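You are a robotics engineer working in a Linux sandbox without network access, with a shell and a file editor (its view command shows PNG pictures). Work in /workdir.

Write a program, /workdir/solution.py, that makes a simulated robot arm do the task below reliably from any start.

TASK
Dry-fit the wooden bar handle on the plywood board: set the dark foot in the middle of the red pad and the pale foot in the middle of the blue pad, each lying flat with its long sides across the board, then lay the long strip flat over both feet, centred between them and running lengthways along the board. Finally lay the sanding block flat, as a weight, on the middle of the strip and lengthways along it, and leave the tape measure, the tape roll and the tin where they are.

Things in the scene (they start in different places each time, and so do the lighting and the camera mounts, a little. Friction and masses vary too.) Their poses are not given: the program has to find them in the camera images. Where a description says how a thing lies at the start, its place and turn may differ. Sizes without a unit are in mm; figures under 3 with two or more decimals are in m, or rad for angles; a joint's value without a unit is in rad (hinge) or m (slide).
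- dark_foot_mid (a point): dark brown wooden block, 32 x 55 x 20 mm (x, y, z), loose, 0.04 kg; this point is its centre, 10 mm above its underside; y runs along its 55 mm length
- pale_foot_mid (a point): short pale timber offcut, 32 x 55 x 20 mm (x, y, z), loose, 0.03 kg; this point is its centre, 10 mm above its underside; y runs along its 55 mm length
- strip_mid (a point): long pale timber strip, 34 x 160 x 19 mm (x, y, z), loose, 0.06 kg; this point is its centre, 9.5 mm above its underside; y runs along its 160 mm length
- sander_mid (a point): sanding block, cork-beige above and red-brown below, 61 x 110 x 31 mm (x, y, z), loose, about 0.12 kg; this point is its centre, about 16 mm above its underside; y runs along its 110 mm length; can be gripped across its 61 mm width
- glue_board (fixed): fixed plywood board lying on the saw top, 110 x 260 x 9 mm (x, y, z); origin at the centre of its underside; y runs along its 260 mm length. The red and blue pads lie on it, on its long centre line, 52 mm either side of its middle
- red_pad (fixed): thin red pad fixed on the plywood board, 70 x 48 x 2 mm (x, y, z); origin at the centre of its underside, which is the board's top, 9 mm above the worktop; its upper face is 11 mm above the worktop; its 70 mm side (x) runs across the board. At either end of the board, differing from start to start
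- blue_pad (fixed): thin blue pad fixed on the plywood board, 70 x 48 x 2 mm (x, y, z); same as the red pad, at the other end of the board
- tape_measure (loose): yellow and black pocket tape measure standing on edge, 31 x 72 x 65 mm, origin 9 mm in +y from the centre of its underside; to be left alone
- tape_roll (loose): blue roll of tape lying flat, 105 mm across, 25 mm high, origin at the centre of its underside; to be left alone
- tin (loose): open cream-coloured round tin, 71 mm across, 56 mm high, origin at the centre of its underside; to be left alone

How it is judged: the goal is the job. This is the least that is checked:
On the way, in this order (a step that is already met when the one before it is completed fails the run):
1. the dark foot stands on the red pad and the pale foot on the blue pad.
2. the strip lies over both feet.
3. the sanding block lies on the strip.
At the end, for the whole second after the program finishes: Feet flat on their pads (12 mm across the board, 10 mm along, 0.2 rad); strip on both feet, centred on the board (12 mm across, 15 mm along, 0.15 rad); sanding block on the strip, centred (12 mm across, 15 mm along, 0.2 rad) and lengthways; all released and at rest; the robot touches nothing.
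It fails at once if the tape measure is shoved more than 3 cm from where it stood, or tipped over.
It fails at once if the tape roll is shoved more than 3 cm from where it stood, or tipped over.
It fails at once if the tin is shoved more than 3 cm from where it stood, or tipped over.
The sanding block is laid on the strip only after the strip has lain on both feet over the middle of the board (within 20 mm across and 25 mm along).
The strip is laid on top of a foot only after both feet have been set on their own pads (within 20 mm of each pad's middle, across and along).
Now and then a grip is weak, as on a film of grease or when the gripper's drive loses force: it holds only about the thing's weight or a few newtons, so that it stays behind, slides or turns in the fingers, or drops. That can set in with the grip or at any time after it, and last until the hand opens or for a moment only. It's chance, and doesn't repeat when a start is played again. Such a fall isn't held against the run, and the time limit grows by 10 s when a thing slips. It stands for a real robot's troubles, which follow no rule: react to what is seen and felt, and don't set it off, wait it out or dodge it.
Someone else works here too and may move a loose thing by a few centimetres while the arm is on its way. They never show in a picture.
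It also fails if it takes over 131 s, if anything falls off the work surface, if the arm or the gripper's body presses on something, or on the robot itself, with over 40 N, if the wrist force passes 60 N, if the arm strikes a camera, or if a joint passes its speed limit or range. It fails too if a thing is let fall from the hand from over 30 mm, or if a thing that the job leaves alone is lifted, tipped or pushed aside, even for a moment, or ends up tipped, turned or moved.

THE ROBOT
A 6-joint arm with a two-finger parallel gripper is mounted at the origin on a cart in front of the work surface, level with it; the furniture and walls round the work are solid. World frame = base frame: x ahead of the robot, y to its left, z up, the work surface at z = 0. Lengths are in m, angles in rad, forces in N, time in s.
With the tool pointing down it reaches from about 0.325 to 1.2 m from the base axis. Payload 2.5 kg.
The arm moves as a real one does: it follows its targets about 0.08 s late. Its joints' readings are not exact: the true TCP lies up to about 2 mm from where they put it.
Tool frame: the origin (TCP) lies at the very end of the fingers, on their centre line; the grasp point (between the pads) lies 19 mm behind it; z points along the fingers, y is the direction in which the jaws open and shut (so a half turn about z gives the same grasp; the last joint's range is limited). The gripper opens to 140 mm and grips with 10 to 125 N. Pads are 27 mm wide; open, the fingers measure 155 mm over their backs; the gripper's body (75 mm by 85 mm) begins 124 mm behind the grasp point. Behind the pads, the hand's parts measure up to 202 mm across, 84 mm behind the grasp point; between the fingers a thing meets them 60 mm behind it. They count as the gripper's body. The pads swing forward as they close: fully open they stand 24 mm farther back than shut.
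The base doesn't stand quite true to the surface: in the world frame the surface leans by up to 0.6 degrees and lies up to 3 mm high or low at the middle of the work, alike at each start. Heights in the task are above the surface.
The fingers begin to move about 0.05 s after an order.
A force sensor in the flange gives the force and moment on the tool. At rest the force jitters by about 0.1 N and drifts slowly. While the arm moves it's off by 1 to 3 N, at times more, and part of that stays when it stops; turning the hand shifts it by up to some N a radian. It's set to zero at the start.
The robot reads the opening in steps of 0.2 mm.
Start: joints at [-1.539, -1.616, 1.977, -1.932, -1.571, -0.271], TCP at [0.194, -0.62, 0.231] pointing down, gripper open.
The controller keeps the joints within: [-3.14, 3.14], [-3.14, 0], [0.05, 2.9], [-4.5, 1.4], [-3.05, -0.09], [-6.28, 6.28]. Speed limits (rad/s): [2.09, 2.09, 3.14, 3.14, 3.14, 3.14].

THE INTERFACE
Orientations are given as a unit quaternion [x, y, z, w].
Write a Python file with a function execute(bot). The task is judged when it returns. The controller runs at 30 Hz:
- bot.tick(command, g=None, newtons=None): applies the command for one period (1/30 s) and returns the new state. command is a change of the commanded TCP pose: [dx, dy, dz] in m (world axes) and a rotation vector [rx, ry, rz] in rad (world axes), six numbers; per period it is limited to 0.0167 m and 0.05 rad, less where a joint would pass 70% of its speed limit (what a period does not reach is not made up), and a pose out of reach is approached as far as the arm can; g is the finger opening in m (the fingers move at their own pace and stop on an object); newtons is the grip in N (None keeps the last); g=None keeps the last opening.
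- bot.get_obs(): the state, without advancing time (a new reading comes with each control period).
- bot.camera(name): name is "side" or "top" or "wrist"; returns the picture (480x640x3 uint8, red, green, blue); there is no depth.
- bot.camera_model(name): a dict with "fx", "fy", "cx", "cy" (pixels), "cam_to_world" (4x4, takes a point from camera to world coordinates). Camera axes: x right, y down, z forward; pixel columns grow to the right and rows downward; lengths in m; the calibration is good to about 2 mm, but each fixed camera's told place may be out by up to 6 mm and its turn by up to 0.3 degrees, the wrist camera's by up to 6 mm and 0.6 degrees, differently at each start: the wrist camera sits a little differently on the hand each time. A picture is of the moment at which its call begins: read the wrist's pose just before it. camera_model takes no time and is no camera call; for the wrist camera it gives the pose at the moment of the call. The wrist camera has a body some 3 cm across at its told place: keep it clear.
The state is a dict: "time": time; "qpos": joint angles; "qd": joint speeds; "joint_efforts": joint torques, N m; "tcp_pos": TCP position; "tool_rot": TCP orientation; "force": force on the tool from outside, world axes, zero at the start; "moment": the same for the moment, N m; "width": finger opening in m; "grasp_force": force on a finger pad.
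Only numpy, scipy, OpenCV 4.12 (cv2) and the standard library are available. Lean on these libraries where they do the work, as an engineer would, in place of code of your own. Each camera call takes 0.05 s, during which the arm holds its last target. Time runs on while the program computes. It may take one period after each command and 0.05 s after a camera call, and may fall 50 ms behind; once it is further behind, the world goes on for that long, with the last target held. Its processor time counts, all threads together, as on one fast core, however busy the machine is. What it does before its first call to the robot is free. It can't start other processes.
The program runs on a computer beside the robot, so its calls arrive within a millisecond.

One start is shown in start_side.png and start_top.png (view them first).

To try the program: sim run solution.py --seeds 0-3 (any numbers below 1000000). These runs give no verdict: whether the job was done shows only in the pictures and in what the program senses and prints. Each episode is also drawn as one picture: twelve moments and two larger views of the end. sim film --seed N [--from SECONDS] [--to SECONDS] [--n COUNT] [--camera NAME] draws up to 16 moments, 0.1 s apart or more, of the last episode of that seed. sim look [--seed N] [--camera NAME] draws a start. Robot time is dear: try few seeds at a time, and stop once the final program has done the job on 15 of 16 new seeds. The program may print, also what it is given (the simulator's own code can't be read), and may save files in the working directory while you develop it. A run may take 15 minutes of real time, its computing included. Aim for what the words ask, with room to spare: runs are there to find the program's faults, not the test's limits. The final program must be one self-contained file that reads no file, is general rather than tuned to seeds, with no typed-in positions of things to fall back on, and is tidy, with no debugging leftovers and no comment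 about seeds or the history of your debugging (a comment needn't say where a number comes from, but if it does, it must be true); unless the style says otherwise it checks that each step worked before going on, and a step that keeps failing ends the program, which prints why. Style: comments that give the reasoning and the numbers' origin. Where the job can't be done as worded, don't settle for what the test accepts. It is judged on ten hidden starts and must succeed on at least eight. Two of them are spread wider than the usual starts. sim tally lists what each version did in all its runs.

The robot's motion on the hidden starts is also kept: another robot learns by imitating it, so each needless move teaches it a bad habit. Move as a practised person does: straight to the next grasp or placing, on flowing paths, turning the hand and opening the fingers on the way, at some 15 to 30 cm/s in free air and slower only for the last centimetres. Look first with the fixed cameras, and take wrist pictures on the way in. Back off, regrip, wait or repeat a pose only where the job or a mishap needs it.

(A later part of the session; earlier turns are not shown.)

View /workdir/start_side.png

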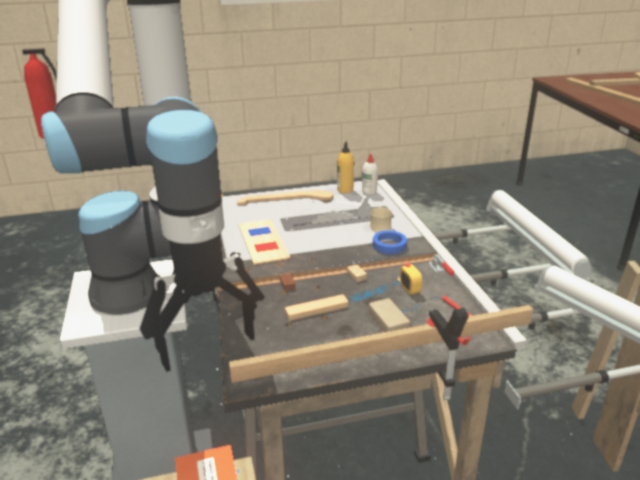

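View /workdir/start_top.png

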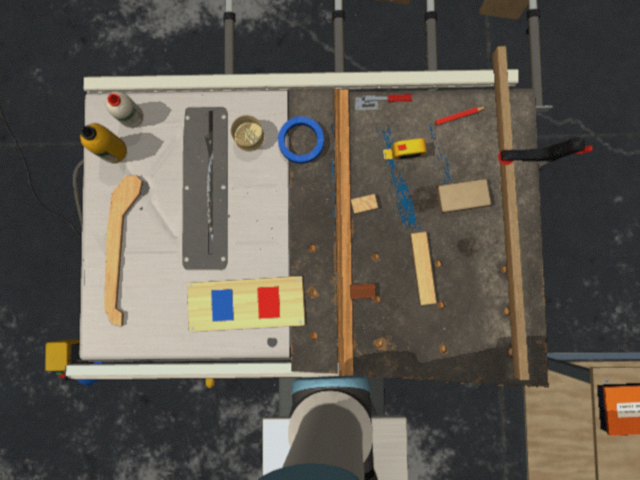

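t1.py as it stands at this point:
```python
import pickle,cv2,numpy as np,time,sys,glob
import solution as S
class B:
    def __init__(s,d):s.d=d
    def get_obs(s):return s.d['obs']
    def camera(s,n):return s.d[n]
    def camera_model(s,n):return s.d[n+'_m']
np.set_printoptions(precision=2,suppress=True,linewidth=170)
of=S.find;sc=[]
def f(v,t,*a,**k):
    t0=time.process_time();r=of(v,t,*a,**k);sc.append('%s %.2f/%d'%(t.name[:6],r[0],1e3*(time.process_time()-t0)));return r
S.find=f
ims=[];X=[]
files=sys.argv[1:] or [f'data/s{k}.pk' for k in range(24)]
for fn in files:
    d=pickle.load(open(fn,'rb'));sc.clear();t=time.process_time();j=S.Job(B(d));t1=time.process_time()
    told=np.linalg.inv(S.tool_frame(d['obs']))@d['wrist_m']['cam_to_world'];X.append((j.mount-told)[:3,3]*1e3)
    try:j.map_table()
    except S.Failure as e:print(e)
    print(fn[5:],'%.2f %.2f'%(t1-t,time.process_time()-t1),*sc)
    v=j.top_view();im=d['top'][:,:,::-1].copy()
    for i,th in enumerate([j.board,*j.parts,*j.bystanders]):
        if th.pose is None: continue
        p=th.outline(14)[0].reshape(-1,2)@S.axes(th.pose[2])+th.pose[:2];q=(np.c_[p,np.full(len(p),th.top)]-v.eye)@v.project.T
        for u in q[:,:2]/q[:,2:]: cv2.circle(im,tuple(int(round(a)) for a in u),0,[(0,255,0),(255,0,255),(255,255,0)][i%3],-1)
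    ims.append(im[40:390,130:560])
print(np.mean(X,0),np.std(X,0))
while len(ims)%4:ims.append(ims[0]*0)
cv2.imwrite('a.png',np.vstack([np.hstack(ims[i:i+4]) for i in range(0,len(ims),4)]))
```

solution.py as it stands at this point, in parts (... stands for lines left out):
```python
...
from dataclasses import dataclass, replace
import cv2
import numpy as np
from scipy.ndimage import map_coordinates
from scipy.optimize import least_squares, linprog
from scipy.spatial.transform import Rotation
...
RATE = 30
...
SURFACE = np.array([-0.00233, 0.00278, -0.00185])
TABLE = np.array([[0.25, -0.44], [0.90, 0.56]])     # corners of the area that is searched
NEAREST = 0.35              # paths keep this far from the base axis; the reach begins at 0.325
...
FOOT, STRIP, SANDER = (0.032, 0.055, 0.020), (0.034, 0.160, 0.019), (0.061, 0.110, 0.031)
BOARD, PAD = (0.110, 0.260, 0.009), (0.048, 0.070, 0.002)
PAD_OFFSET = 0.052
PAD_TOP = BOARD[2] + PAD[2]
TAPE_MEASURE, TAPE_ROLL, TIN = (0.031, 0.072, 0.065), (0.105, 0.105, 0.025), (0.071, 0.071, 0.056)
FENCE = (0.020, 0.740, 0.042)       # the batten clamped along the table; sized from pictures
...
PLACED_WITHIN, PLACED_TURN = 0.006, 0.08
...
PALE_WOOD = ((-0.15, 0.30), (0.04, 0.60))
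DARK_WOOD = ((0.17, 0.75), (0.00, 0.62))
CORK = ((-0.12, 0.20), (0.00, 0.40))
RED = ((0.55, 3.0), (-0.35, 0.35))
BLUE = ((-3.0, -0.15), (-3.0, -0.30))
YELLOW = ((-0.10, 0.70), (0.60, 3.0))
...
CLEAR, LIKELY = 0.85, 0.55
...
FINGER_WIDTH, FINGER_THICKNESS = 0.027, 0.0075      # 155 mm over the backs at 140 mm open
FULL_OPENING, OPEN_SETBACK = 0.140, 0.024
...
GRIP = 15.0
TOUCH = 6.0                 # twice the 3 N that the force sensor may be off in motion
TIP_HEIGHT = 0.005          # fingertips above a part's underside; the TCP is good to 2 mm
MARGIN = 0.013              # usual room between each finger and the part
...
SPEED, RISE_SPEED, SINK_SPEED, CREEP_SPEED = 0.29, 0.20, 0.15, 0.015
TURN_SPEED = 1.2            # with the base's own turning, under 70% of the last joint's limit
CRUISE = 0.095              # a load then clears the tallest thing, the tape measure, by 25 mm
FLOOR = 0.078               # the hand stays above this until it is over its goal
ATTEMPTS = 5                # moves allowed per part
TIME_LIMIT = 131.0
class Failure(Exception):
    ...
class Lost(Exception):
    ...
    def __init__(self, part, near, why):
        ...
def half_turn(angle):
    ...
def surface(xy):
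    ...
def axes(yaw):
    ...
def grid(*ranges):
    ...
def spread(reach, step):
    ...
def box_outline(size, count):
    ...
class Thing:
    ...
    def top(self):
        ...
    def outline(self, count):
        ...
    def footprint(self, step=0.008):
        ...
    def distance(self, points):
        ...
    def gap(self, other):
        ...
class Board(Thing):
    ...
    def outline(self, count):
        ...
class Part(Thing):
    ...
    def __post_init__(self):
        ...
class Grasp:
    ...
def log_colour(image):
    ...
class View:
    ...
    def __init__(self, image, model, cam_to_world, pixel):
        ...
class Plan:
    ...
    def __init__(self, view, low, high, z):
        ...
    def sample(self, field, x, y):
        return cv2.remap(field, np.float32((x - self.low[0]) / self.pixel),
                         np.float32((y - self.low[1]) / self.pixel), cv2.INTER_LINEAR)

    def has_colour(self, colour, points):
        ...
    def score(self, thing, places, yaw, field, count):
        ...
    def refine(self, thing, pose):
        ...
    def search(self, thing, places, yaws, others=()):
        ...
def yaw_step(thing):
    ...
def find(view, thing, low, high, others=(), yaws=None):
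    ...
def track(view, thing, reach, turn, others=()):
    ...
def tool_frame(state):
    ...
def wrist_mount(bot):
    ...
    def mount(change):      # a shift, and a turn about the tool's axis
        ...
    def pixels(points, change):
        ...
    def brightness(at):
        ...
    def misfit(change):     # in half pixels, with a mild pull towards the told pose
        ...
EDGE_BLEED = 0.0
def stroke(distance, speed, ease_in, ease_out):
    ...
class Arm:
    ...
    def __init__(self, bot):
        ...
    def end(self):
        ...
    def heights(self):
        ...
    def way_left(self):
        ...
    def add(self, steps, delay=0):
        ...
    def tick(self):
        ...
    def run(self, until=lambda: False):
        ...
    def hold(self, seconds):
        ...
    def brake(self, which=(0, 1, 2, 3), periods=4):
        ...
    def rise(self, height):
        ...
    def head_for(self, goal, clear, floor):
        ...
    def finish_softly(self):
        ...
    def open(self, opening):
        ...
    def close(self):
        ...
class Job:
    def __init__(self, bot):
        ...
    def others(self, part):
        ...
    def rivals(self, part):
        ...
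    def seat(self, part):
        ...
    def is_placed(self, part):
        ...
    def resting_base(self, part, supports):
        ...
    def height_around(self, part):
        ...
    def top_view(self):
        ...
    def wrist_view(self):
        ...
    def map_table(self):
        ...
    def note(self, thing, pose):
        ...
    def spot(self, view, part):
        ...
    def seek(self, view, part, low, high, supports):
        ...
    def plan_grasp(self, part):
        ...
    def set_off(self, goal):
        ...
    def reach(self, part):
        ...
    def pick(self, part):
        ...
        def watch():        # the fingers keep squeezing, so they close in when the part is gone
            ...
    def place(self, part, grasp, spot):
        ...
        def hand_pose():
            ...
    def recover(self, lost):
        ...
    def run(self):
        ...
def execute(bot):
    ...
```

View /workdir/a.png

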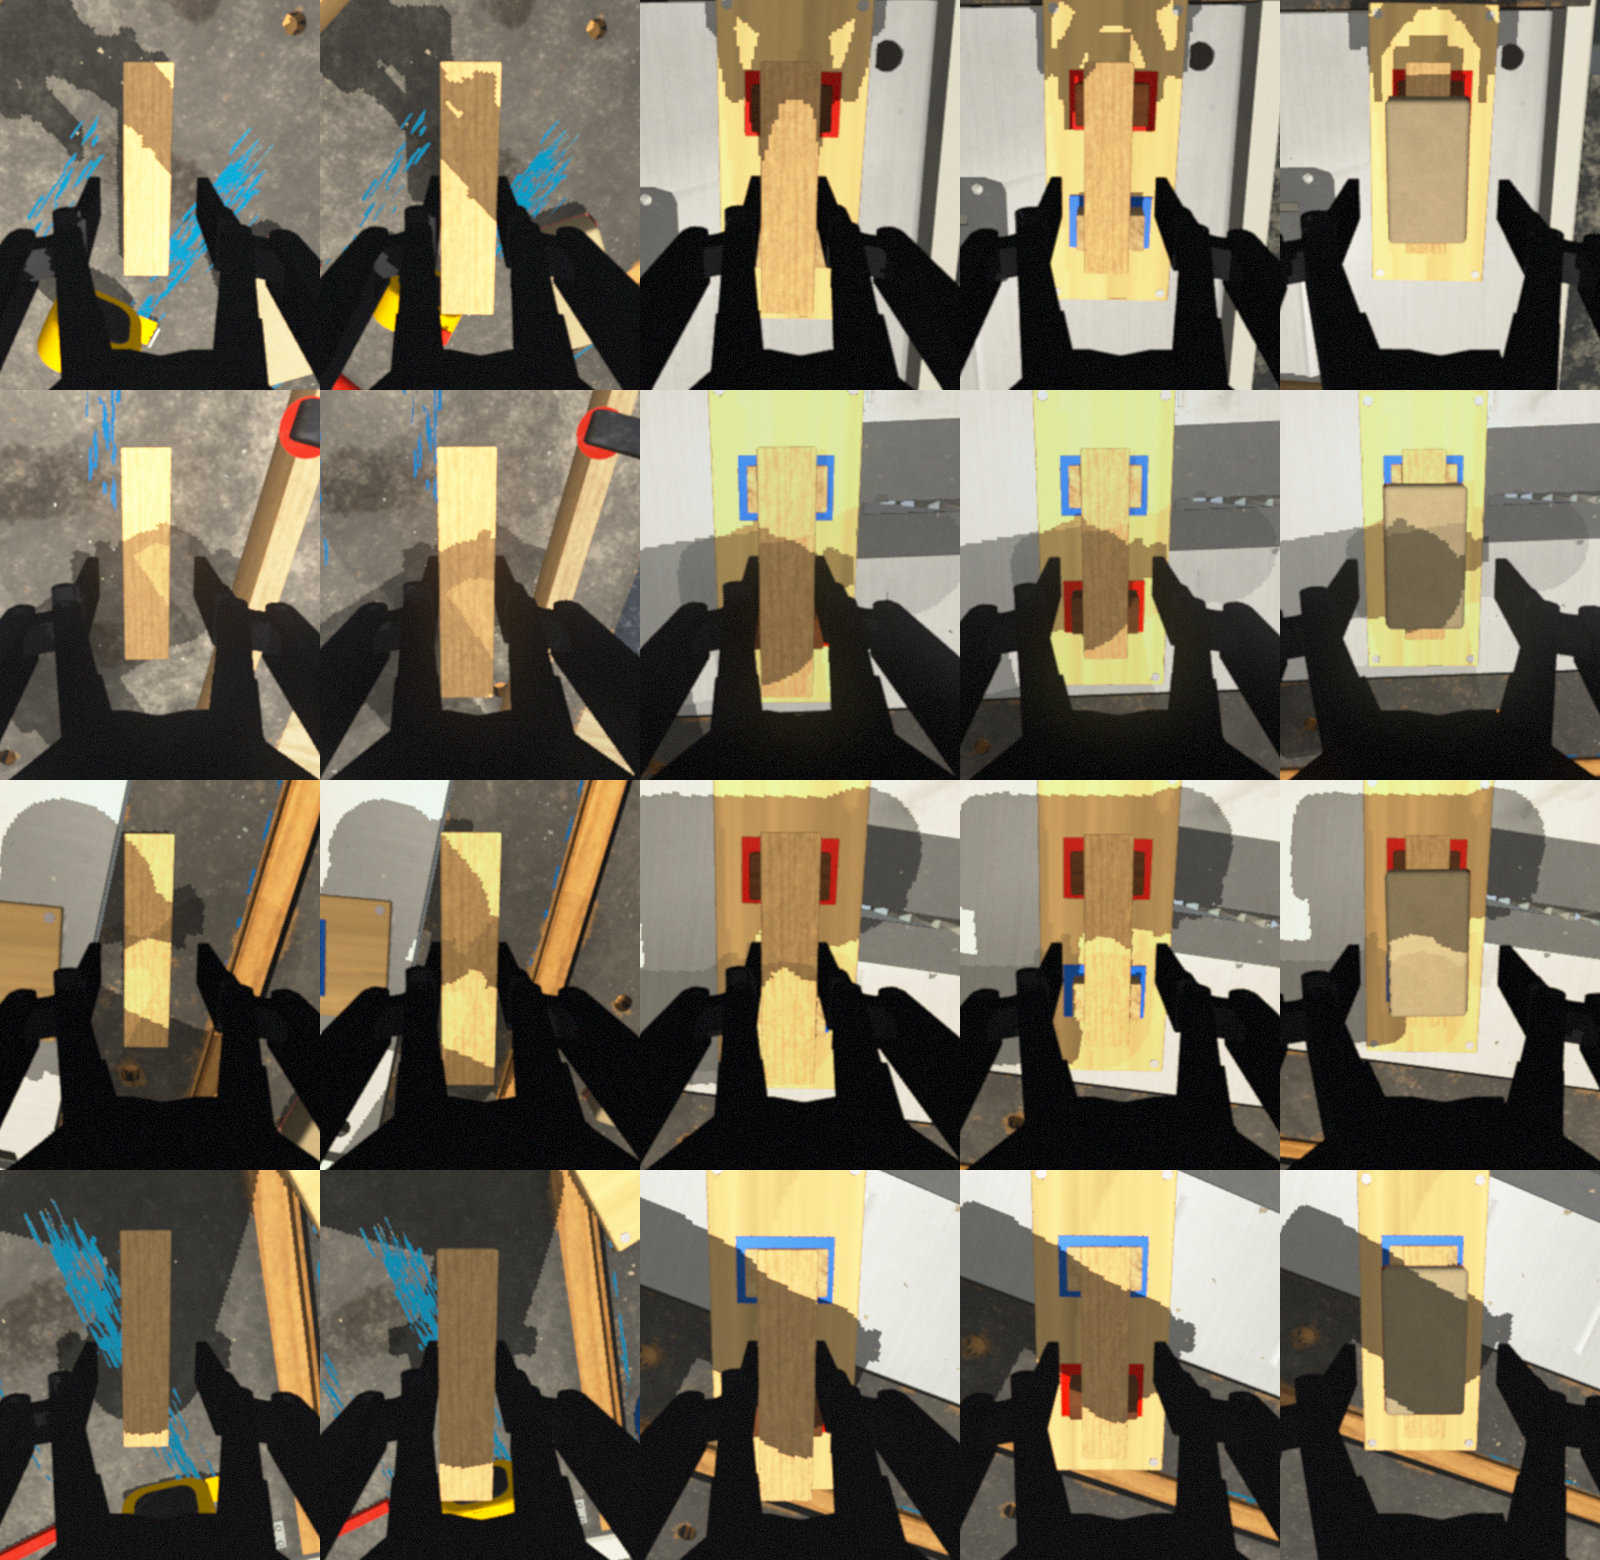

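```bash
cd /workdir; python3 - <<'E'
s=open('solution.py').read()
s=s.replace('''        return cv2.remap(field, np.float32((x - self.low[0]) / self.pixel),
                         np.float32((y - self.low[1]) / self.pixel), cv2.INTER_LINEAR)
''','''        column, row = (np.float32(a - low) / self.pixel for a, low in zip((x, y), self.low.tolist()))
        rows = 30000        # the most that remap takes at once is 32767
        return np.concatenate([cv2.remap(field, column[i:i + rows], row[i:i + rows], cv2.INTER_LINEAR)
                               for i in range(0, len(row), rows)])
''')
open('solution.py','w').write(s)
E
OMP_NUM_THREADS=1 python3 t1.py; wc -l solution.py
```

View /workdir/a.png

```text
s0.pk 0.02 1.46 pad 1.21/47 pad 1.23/44 tape m 0.77/44 tape r 1.26/98 tin 1.13/39 fence 1.11/70 strip 1.34/248 sandin 1.30/692 dark f 1.10/67 pale f 1.33/105
s1.pk 0.03 1.22 pad 1.32/45 pad 1.30/47 tape m 0.81/40 tape r 1.34/69 tin 1.10/30 fence 0.93/49 strip 1.26/189 sandin 1.21/565 dark f 1.34/70 pale f 1.34/108
s2.pk 0.03 1.32 pad 1.34/42 pad 1.38/44 tape m 0.68/45 tape r 1.33/81 tin 1.14/45 fence 0.82/75 strip 1.29/294 sandin 1.10/487 dark f 1.37/70 pale f 1.28/126
s3.pk 0.03 2.23 pad 1.23/44 pad 1.32/47 tape m 0.72/47 tape r 1.29/87 tin 1.08/62 fence 1.02/96 strip 1.33/682 sandin 1.23/873 dark f 1.29/46 pale f 1.28/244
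s4.pk 0.02 1.74 pad 1.29/27 pad 1.31/31 tape m 0.69/30 tape r 1.27/63 tin 1.07/44 fence 1.10/69 strip 1.26/501 sandin 1.17/715 dark f 1.31/45 pale f 1.27/210
s5.pk 0.02 0.93 pad 1.28/29 pad 1.35/31 tape m 0.64/30 tape r 1.33/65 tin 1.07/38 fence 0.84/58 strip 1.25/183 sandin 1.23/370 dark f 1.27/49 pale f 1.22/78
s6.pk 0.02 1.99 pad 1.35/29 pad 1.39/31 tape m 0.80/32 tape r 1.20/61 tin 1.05/45 fence 0.85/72 strip 1.26/687 sandin 1.11/703 dark f 1.35/42 pale f 1.31/277
s7.pk 0.03 1.91 pad 1.33/44 pad 1.35/46 tape m 0.69/42 tape r 1.29/63 tin 1.11/44 fence 0.88/72 strip 1.29/508 sandin 1.12/789 dark f 1.31/55 pale f 1.24/239
s8.pk 0.03 2.15 pad 1.33/44 pad 1.31/49 tape m 0.69/48 tape r 1.34/92 tin 1.11/64 fence 0.89/102 strip 1.34/646 sandin 1.13/755 dark f 1.28/76 pale f 0.80/270
s9.pk 0.03 2.60 pad 1.25/45 pad 1.35/48 tape m 0.74/49 tape r 1.33/92 tin 1.06/69 fence 0.90/103 strip 1.34/749 sandin 1.24/1057 dark f 1.31/77 pale f 0.77/306
s10.pk 0.03 2.10 pad 1.27/45 pad 1.28/49 tape m 0.74/49 tape r 1.29/87 tin 1.12/59 fence 0.97/103 strip 1.11/594 sandin 1.15/777 dark f 1.25/75 pale f 1.28/254
s11.pk 0.03 1.64 pad 1.20/45 pad 1.26/46 tape m 0.67/48 tape r 1.34/89 tin 1.17/45 fence 1.03/74 strip 1.24/287 sandin 1.31/796 dark f 1.34/76 pale f 1.25/131
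s12.pk 0.03 1.65 pad 1.34/46 pad 1.36/48 tape m 0.71/46 tape r 1.33/90 tin 1.21/48 fence 1.10/80 strip 1.33/325 sandin 1.07/760 dark f 1.15/69 pale f 1.31/132
s13.pk 0.03 1.67 pad 1.39/47 pad 1.35/50 tape m 0.73/50 tape r 1.35/95 tin 1.17/52 fence 0.83/86 strip 1.40/300 sandin 1.12/786 dark f 1.25/76 pale f 1.28/126
s14.pk 0.03 1.72 pad 1.30/46 pad 1.28/50 tape m 0.80/51 tape r 1.32/95 tin 1.21/51 fence 0.90/82 strip 1.23/319 sandin 1.24/811 dark f 1.37/77 pale f 1.24/135
s15.pk 0.03 2.94 pad 1.27/47 pad 1.28/51 tape m 0.72/52 tape r 1.34/92 tin 1.07/70 fence 0.88/109 strip 1.35/821 sandin 1.13/1179 dark f 1.38/71 pale f 1.25/448
s16.pk 0.03 1.76 pad 1.35/47 pad 1.38/50 tape m 0.86/48 tape r 1.29/95 tin 1.00/51 fence 1.08/89 strip 1.34/364 sandin 1.11/781 dark f 1.32/76 pale f 1.27/150
s17.pk 0.03 2.59 pad 1.37/44 pad 1.40/49 tape m 0.81/49 tape r 1.30/91 tin 1.18/67 fence 0.91/108 strip 1.34/780 sandin 1.24/1037 dark f 1.30/68 pale f 1.24/287
s18.pk 0.03 1.32 pad 1.24/47 pad 1.29/50 tape m 0.63/47 tape r 1.26/88 tin 1.13/46 fence 1.18/67 strip 1.36/247 sandin 1.06/588 dark f 1.25/47 pale f 1.29/87
s19.pk 0.02 1.34 pad 1.28/28 pad 1.36/31 tape m 0.75/30 tape r 1.30/63 tin 1.15/32 fence 1.09/53 strip 1.38/246 sandin 1.20/684 dark f 1.30/65 pale f 0.80/105
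s20.pk 0.02 1.24 pad 1.18/29 pad 1.21/31 tape m 0.63/32 tape r 1.36/64 tin 1.27/33 fence 0.79/58 strip 1.26/216 sandin 1.15/624 dark f 1.08/51 pale f 1.24/95
s21.pk 0.03 1.53 pad 1.34/44 pad 1.40/49 tape m 0.64/46 tape r 1.33/92 tin 1.14/50 fence 0.84/90 strip 1.30/372 sandin 1.14/627 dark f 1.33/53 pale f 1.26/103
s22.pk 0.02 2.15 pad 1.31/30 pad 1.36/32 tape m 0.69/32 tape r 1.23/64 tin 1.06/50 fence 0.89/78 strip 1.34/730 sandin 1.31/778 dark f 1.31/52 pale f 1.28/298
s23.pk 0.02 1.42 pad 1.15/33 pad 1.20/36 tape m 0.69/36 tape r 1.33/72 tin 1.22/37 fence 1.06/65 strip 1.29/257 sandin 1.12/659 dark f 1.33/73 pale f 1.30/141
[0.95 0.51 3.26] [2.35 2.3  2.48]
834 solution.py
```

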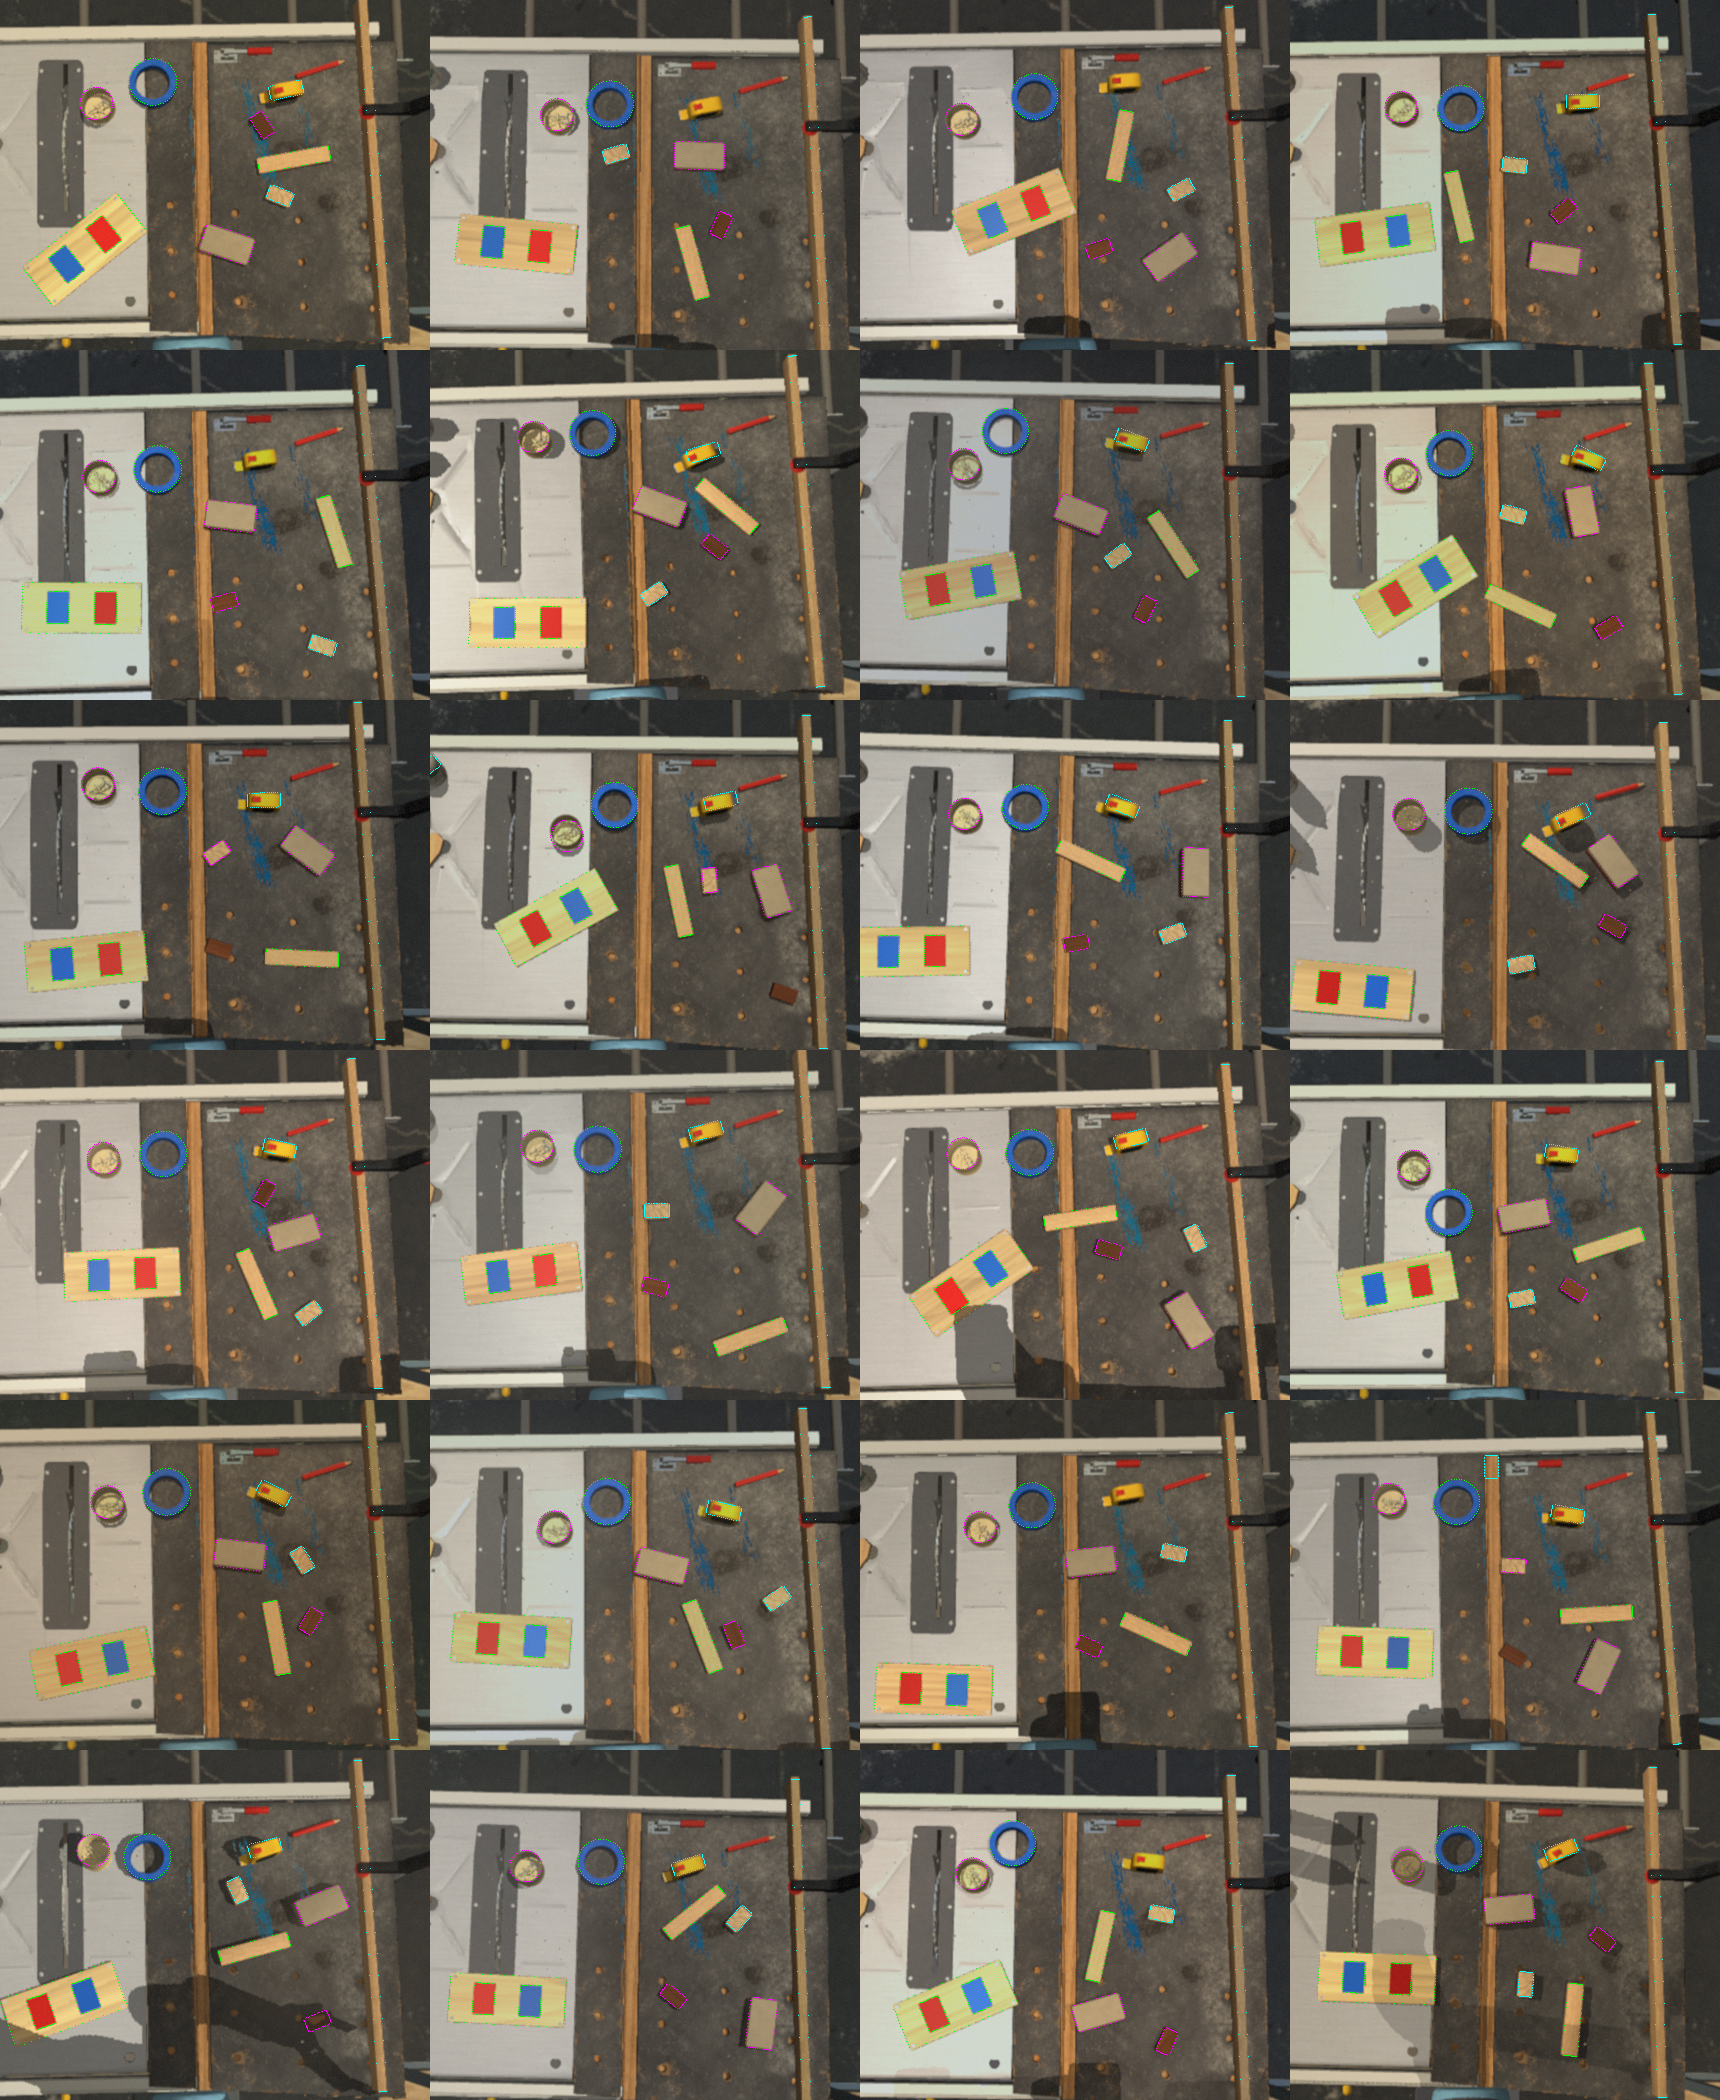

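```bash
cd /workdir; cat > t2.py <<'E'
import pickle,cv2,numpy as np,time,sys,glob
import solution as S
np.set_printoptions(precision=2,suppress=True,linewidth=170)
SZ={'dark':(S.FOOT,.011),'pale':(S.FOOT,.011),'strip':(S.STRIP,.031),'sander':(S.SANDER,.05)}
C={k:[] for k in SZ}
for f in sorted(glob.glob('data/v0_*')):
  L,T,Q=pickle.load(open(f,'rb'));print(f)
  for t,im,m,o in L:
    n=t.split()[0]
    v=S.View(im,m,np.array(m['cam_to_world']),.0013);F=S.tool_frame(o);pose=np.r_[F[:2,3],np.arctan2(F[1,0],F[0,0])]
    if t.split()[-1] in('hover','gate','placed'):
      th=S.Thing(n,SZ[n][0],None,pose=pose,base=SZ[n][1]*('placed' in t))
      t0=time.process_time();s,p=S.track(v,th,.05,.45);t1=time.process_time();s2,p2=S.track(v,th,.003,.03);t2=time.process_time()
      pl=S.Plan(v,p[:2]-.1,p[:2]+.1,th.top);ins=S.grid(*[[-0.3, 0, 0.3]] * 2) * th.size[1::-1] @ S.axes(p[2]) + p[:2]
      h=pl.sample(pl.hue,ins[None,:,0],ins[None,:,1])[0];C[n].append(h)
      print('  %-14s'%t,round(s,2),np.r_[S.axes(pose[2])@(p-pose)[:2],p[2]-pose[2]]*1e3,round(s2,2),'ms',int(1e3*(t1-t0)),int(1e3*(t2-t1)),np.median(h,0),v.tint)
    if n in('dark','pale') and t.split()[1] in('over','low','placed'):
      d=Q['red']-Q['blue'];b=S.Board('b',(.11,.26,.011),None,pose=np.r_[(Q['red']+Q['blue'])[:2]/2,np.arctan2(d[1],d[0])])
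      s,p=S.track(v,b,.016,.04);print('      board %-16s'%t,round(s,2),(p-b.pose)*1e3)
for n in C: print(n,np.percentile(np.concatenate(C[n]),[0,3,50,97,100],axis=0).T)
E
OMP_NUM_THREADS=1 python3 t2.py
```

```text
data/v0_3914.pk
  dark hover     1.31 [-3.63 15.03 32.5 ] 0.46 ms 17 3 [0.43 0.41] [4.8  0.05 0.1 ]
  dark gate      1.36 [  0.06   0.61 -10.83] 1.36 ms 14 3 [0.43 0.41] [4.9  0.05 0.1 ]
      board dark over moving 1.07 [ -0.87   0.87 -13.33]
      board dark over        0.91 [ 0.43 -0.87 -3.33]
      board dark low moving  0.9 [ 0.43 -1.3  -6.67]
      board dark low         0.91 [ 0.87 -1.3  -3.33]
      board dark placed moving 1.04 [ 1.3 -1.3  0. ]
  dark placed    1.27 [-0.01  0.87 10.83] 1.27 ms 14 3 [0.44 0.4 ] [4.55 0.02 0.07]
      board dark placed      1.07 [ 0.43 -1.3  -6.67]
  pale hover     1.29 [-1.74  6.12  0.  ] 1.29 ms 14 5 [0.08 0.3 ] [4.6  0.05 0.08]
  pale gate      1.27 [ -0.96   0.1  -10.83] 1.27 ms 14 3 [0.06 0.29] [4.63 0.05 0.09]
      board pale over moving 1.1 [-0.43 -1.3  -6.67]
      board pale over        0.87 [  0.43  -1.9  -10.  ]
      board pale low moving  0.86 [  0.87  -1.9  -16.67]
      board pale low         0.82 [ 0.87 -1.9   0.  ]
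      board pale placed moving 0.98 [  1.3   -2.33 -10.  ]
  pale placed    1.24 [-0.01  0.87 10.83] 1.23 ms 14 3 [0.17 0.32] [4.66 0.02 0.06]
      board pale placed      1.0 [  0.87  -1.9  -13.33]
  strip hover    1.14 [ 2.87 -3.76  0.  ] 1.14 ms 24 5 [0.01 0.28] [4.77 0.05 0.1 ]
  strip gate     1.14 [-0.27  0.93  0.  ] 1.14 ms 24 5 [-0.03  0.22] [4.89 0.05 0.1 ]
  strip placed   1.05 [-0.01  0.43  0.  ] 1.05 ms 24 5 [0.17 0.38] [4.71 0.02 0.06]
  sander hover   1.17 [ 1.34 -5.48 -7.88] 1.16 ms 18 5 [0.06 0.17] [4.65 0.05 0.1 ]
  sander gate    1.11 [0.63 0.74 7.88] 1.12 ms 18 4 [0.03 0.17] [4.72 0.05 0.09]
  sander placed  1.19 [-0.01  0.43  0.  ] 1.19 ms 18 4 [0.1  0.21] [4.72 0.02 0.06]
data/v0_4540.pk
  dark hover     1.3 [ 3.96  3.93 21.67] 1.3 ms 15 5 [0.38 0.31] [4.71 0.05 0.09]
  dark gate      1.35 [0.53 0.31 0.  ] 1.35 ms 14 3 [0.38 0.31] [4.79 0.05 0.09]
      board dark over moving 0.78 [ -0.43   0.   -10.  ]
      board dark over        0.94 [ -0.43   0.   -10.  ]
      board dark low moving  0.77 [ -0.43   0.43 -16.67]
      board dark low         0.73 [ -0.87   0.   -16.67]
      board dark placed moving 0.95 [-0.43  0.   -3.33]
  dark placed    1.38 [ -0.43  -0.02 -10.83] 1.38 ms 14 3 [0.33 0.36] [4.88 0.01 0.05]
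      board dark placed      1.0 [ 0.    0.   -6.67]
  pale hover     1.32 [ -0.85  -6.27 -10.83] 1.31 ms 14 5 [0.12 0.28] [4.91 0.05 0.08]
  pale gate      1.3 [ 0.16 -0.4   0.  ] 1.29 ms 13 3 [0.07 0.27] [5.05 0.05 0.09]
      board pale over moving 1.0 [ -0.43   0.   -13.33]
      board pale over        0.9 [-1.3  -0.87  6.67]
      board pale low moving  0.8 [-0.87 -0.43 -3.33]
      board pale low         0.74 [ 0.   -0.87  0.  ]
      board pale placed moving 0.96 [-0.43 -0.43 -6.67]
  pale placed    1.32 [-0.02  0.43 -0.  ] 1.32 ms 14 3 [0.16 0.31] [5.16 0.02 0.05]
      board pale placed      1.01 [-0.43 -0.43 -3.33]
  strip hover    1.31 [ 4.75 -3.88 -5.42] 1.32 ms 24 7 [0.16 0.31] [4.84 0.05 0.1 ]
  strip gate     1.34 [ 0.73 -0.64  0.  ] 1.34 ms 24 5 [0.08 0.31] [4.97 0.05 0.1 ]
  strip placed   1.19 [0.43 0.02 0.  ] 1.18 ms 24 5 [0.21 0.38] [4.89 0.01 0.05]
  sander hover   1.13 [ -1.02  -4.48 -23.64] 1.13 ms 18 5 [0.06 0.16] [4.63 0.05 0.1 ]
  sander gate    1.12 [ 0.22 -1.28  0.  ] 1.12 ms 18 4 [0.05 0.15] [4.93 0.06 0.1 ]
  sander placed  1.12 [0.42 0.45 0.  ] 1.12 ms 18 4 [0.1  0.22] [4.86 0.01 0.04]
data/v0_4770.pk
  dark hover     1.31 [ 1.62 -0.76  0.  ] 1.31 ms 14 3 [0.4  0.38] [4.76 0.07 0.14]
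  dark gate      1.35 [  0.61   0.06 -10.83] 1.35 ms 13 3 [0.38 0.35] [4.99 0.07 0.14]
      board dark over moving 0.86 [ -0.    1.3 -10. ]
      board dark over        0.84 [-0.43  0.43  3.33]
      board dark low moving  0.87 [ -0.43   0.87 -10.  ]
      board dark low         0.78 [-0.43  0.87 -6.67]
      board dark placed moving 0.96 [ -0.     0.87 -10.  ]
  dark placed    1.24 [ 0.43 -0.06 -0.  ] 1.25 ms 11 2 [0.44 0.46] [5.1  0.02 0.07]
      board dark placed      1.01 [ -0.     0.87 -10.  ]
  pale hover     1.29 [-0.49  0.36 21.67] 1.29 ms 11 2 [0.03 0.3 ] [4.63 0.06 0.13]
  pale gate      1.33 [ 0.05 -0.43  0.  ] 1.33 ms 11 2 [0.01 0.27] [4.7  0.07 0.13]
      board pale over moving 0.89 [ -0.87   0.87 -20.  ]
      board pale over        0.82 [ -0.87   1.3  -26.67]
      board pale low moving  0.84 [ -0.87   1.47 -20.  ]
      board pale low         0.78 [ -0.87   1.9  -26.67]
      board pale placed moving 0.95 [ -0.87   1.47 -13.33]
  pale placed    1.25 [ -0.86   0.12 -10.83] 1.26 ms 11 2 [0.14 0.34] [4.88 0.03 0.08]
      board pale placed      0.98 [ -0.87   1.47 -13.33]
  strip hover    1.35 [ 0.15 -1.36 10.83] 1.35 ms 22 5 [0.07 0.37] [4.72 0.04 0.1 ]
  strip gate     1.37 [ 0.33 -0.52  0.  ] 1.37 ms 24 5 [0.06 0.36] [4.71 0.05 0.11]
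  strip placed   0.57 [-47.64 -28.16 -21.67] 0.59 ms 23 5 [0.03 0.39] [4.93 0.02 0.07]
  sander hover   1.19 [ 1.35 -0.22  0.  ] 1.19 ms 19 4 [-0.01  0.14] [4.85 0.06 0.12]
  sander gate    1.16 [-0.36 -0.49 -7.88] 1.16 ms 19 4 [-0.02  0.13] [4.79 0.07 0.13]
  sander placed  1.13 [ 0.43 -0.06  7.88] 1.12 ms 18 4 [0.11 0.25] [4.9  0.02 0.06]
data/v0_5409.pk
  dark hover     1.3 [-30.34  -5.09 -10.83] 0.42 ms 15 5 [0.35 0.26] [4.74 0.04 0.09]
  dark gate      1.36 [  0.13   0.41 -10.83] 1.35 ms 14 3 [0.35 0.26] [4.7  0.04 0.09]
      board dark over moving 0.54 [  0.87  -0.43 -16.67]
      board dark over        0.84 [0.   0.   6.67]
      board dark low moving  0.72 [ 0.   -0.43 -3.33]
      board dark low         0.7 [ 0.43 -0.43  0.  ]
      board dark placed moving 0.96 [0.43 0.   3.33]
  dark placed    1.36 [0.16 0.4  0.  ] 1.36 ms 13 3 [0.35 0.27] [4.72 0.04 0.08]
      board dark placed      0.98 [ 0.   -0.43  3.33]
  pale hover     1.4 [ 5.94  0.3  10.83] 1.4 ms 13 4 [0.12 0.24] [4.87 0.04 0.09]
  pale gate      1.42 [-0.4  -0.77  0.  ] 1.42 ms 13 3 [0.12 0.24] [4.82 0.04 0.1 ]
      board pale over moving 0.78 [ 0.43  0.   13.33]
      board pale over        0.87 [  0.87  -0.87 -10.  ]
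      board pale low moving  0.87 [  1.47  -0.87 -13.33]
      board pale low         0.8 [  2.33  -1.3  -16.67]
      board pale placed moving 0.95 [ 1.47 -0.87 -3.33]
  pale placed    1.14 [0.16 0.4  0.  ] 1.14 ms 14 3 [0.15 0.29] [4.76 0.02 0.05]
      board pale placed      1.0 [ 1.3  -0.87 -6.67]
  strip hover    1.18 [  2.42  -3.43 -10.83] 1.18 ms 22 6 [0.16 0.28] [4.68 0.05 0.1 ]
  strip gate     1.22 [-0.42 -0.09  5.42] 1.22 ms 22 5 [0.16 0.28] [4.65 0.05 0.1 ]
  strip placed   0.86 [-12.3    0.19  -5.42] 0.51 ms 23 5 [0.19 0.34] [4.74 0.01 0.05]
  sander hover   1.31 [  8.7   -4.02 -15.76] 0.78 ms 17 5 [0.05 0.14] [4.88 0.04 0.09]
  sander gate    1.29 [-0.49 -0.72  0.  ] 1.3 ms 18 4 [0.05 0.14] [4.98 0.04 0.09]
  sander placed  1.13 [-0.25  0.56 -7.88] 1.13 ms 17 4 [0.08 0.18] [4.72 0.02 0.05]
dark [[0.32 0.33 0.38 0.47 0.47]
 [0.23 0.25 0.35 0.48 0.53]]
pale [[-0.02 -0.02  0.12  0.18  0.18]
 [ 0.17  0.24  0.29  0.35  0.36]]
strip [[-0.04 -0.04  0.16  0.21  0.21]
 [-0.05  0.18  0.32  0.39  0.41]]
sander [[-0.04 -0.03  0.06  0.11  0.12]
 [ 0.08  0.11  0.17  0.25  0.25]]
```

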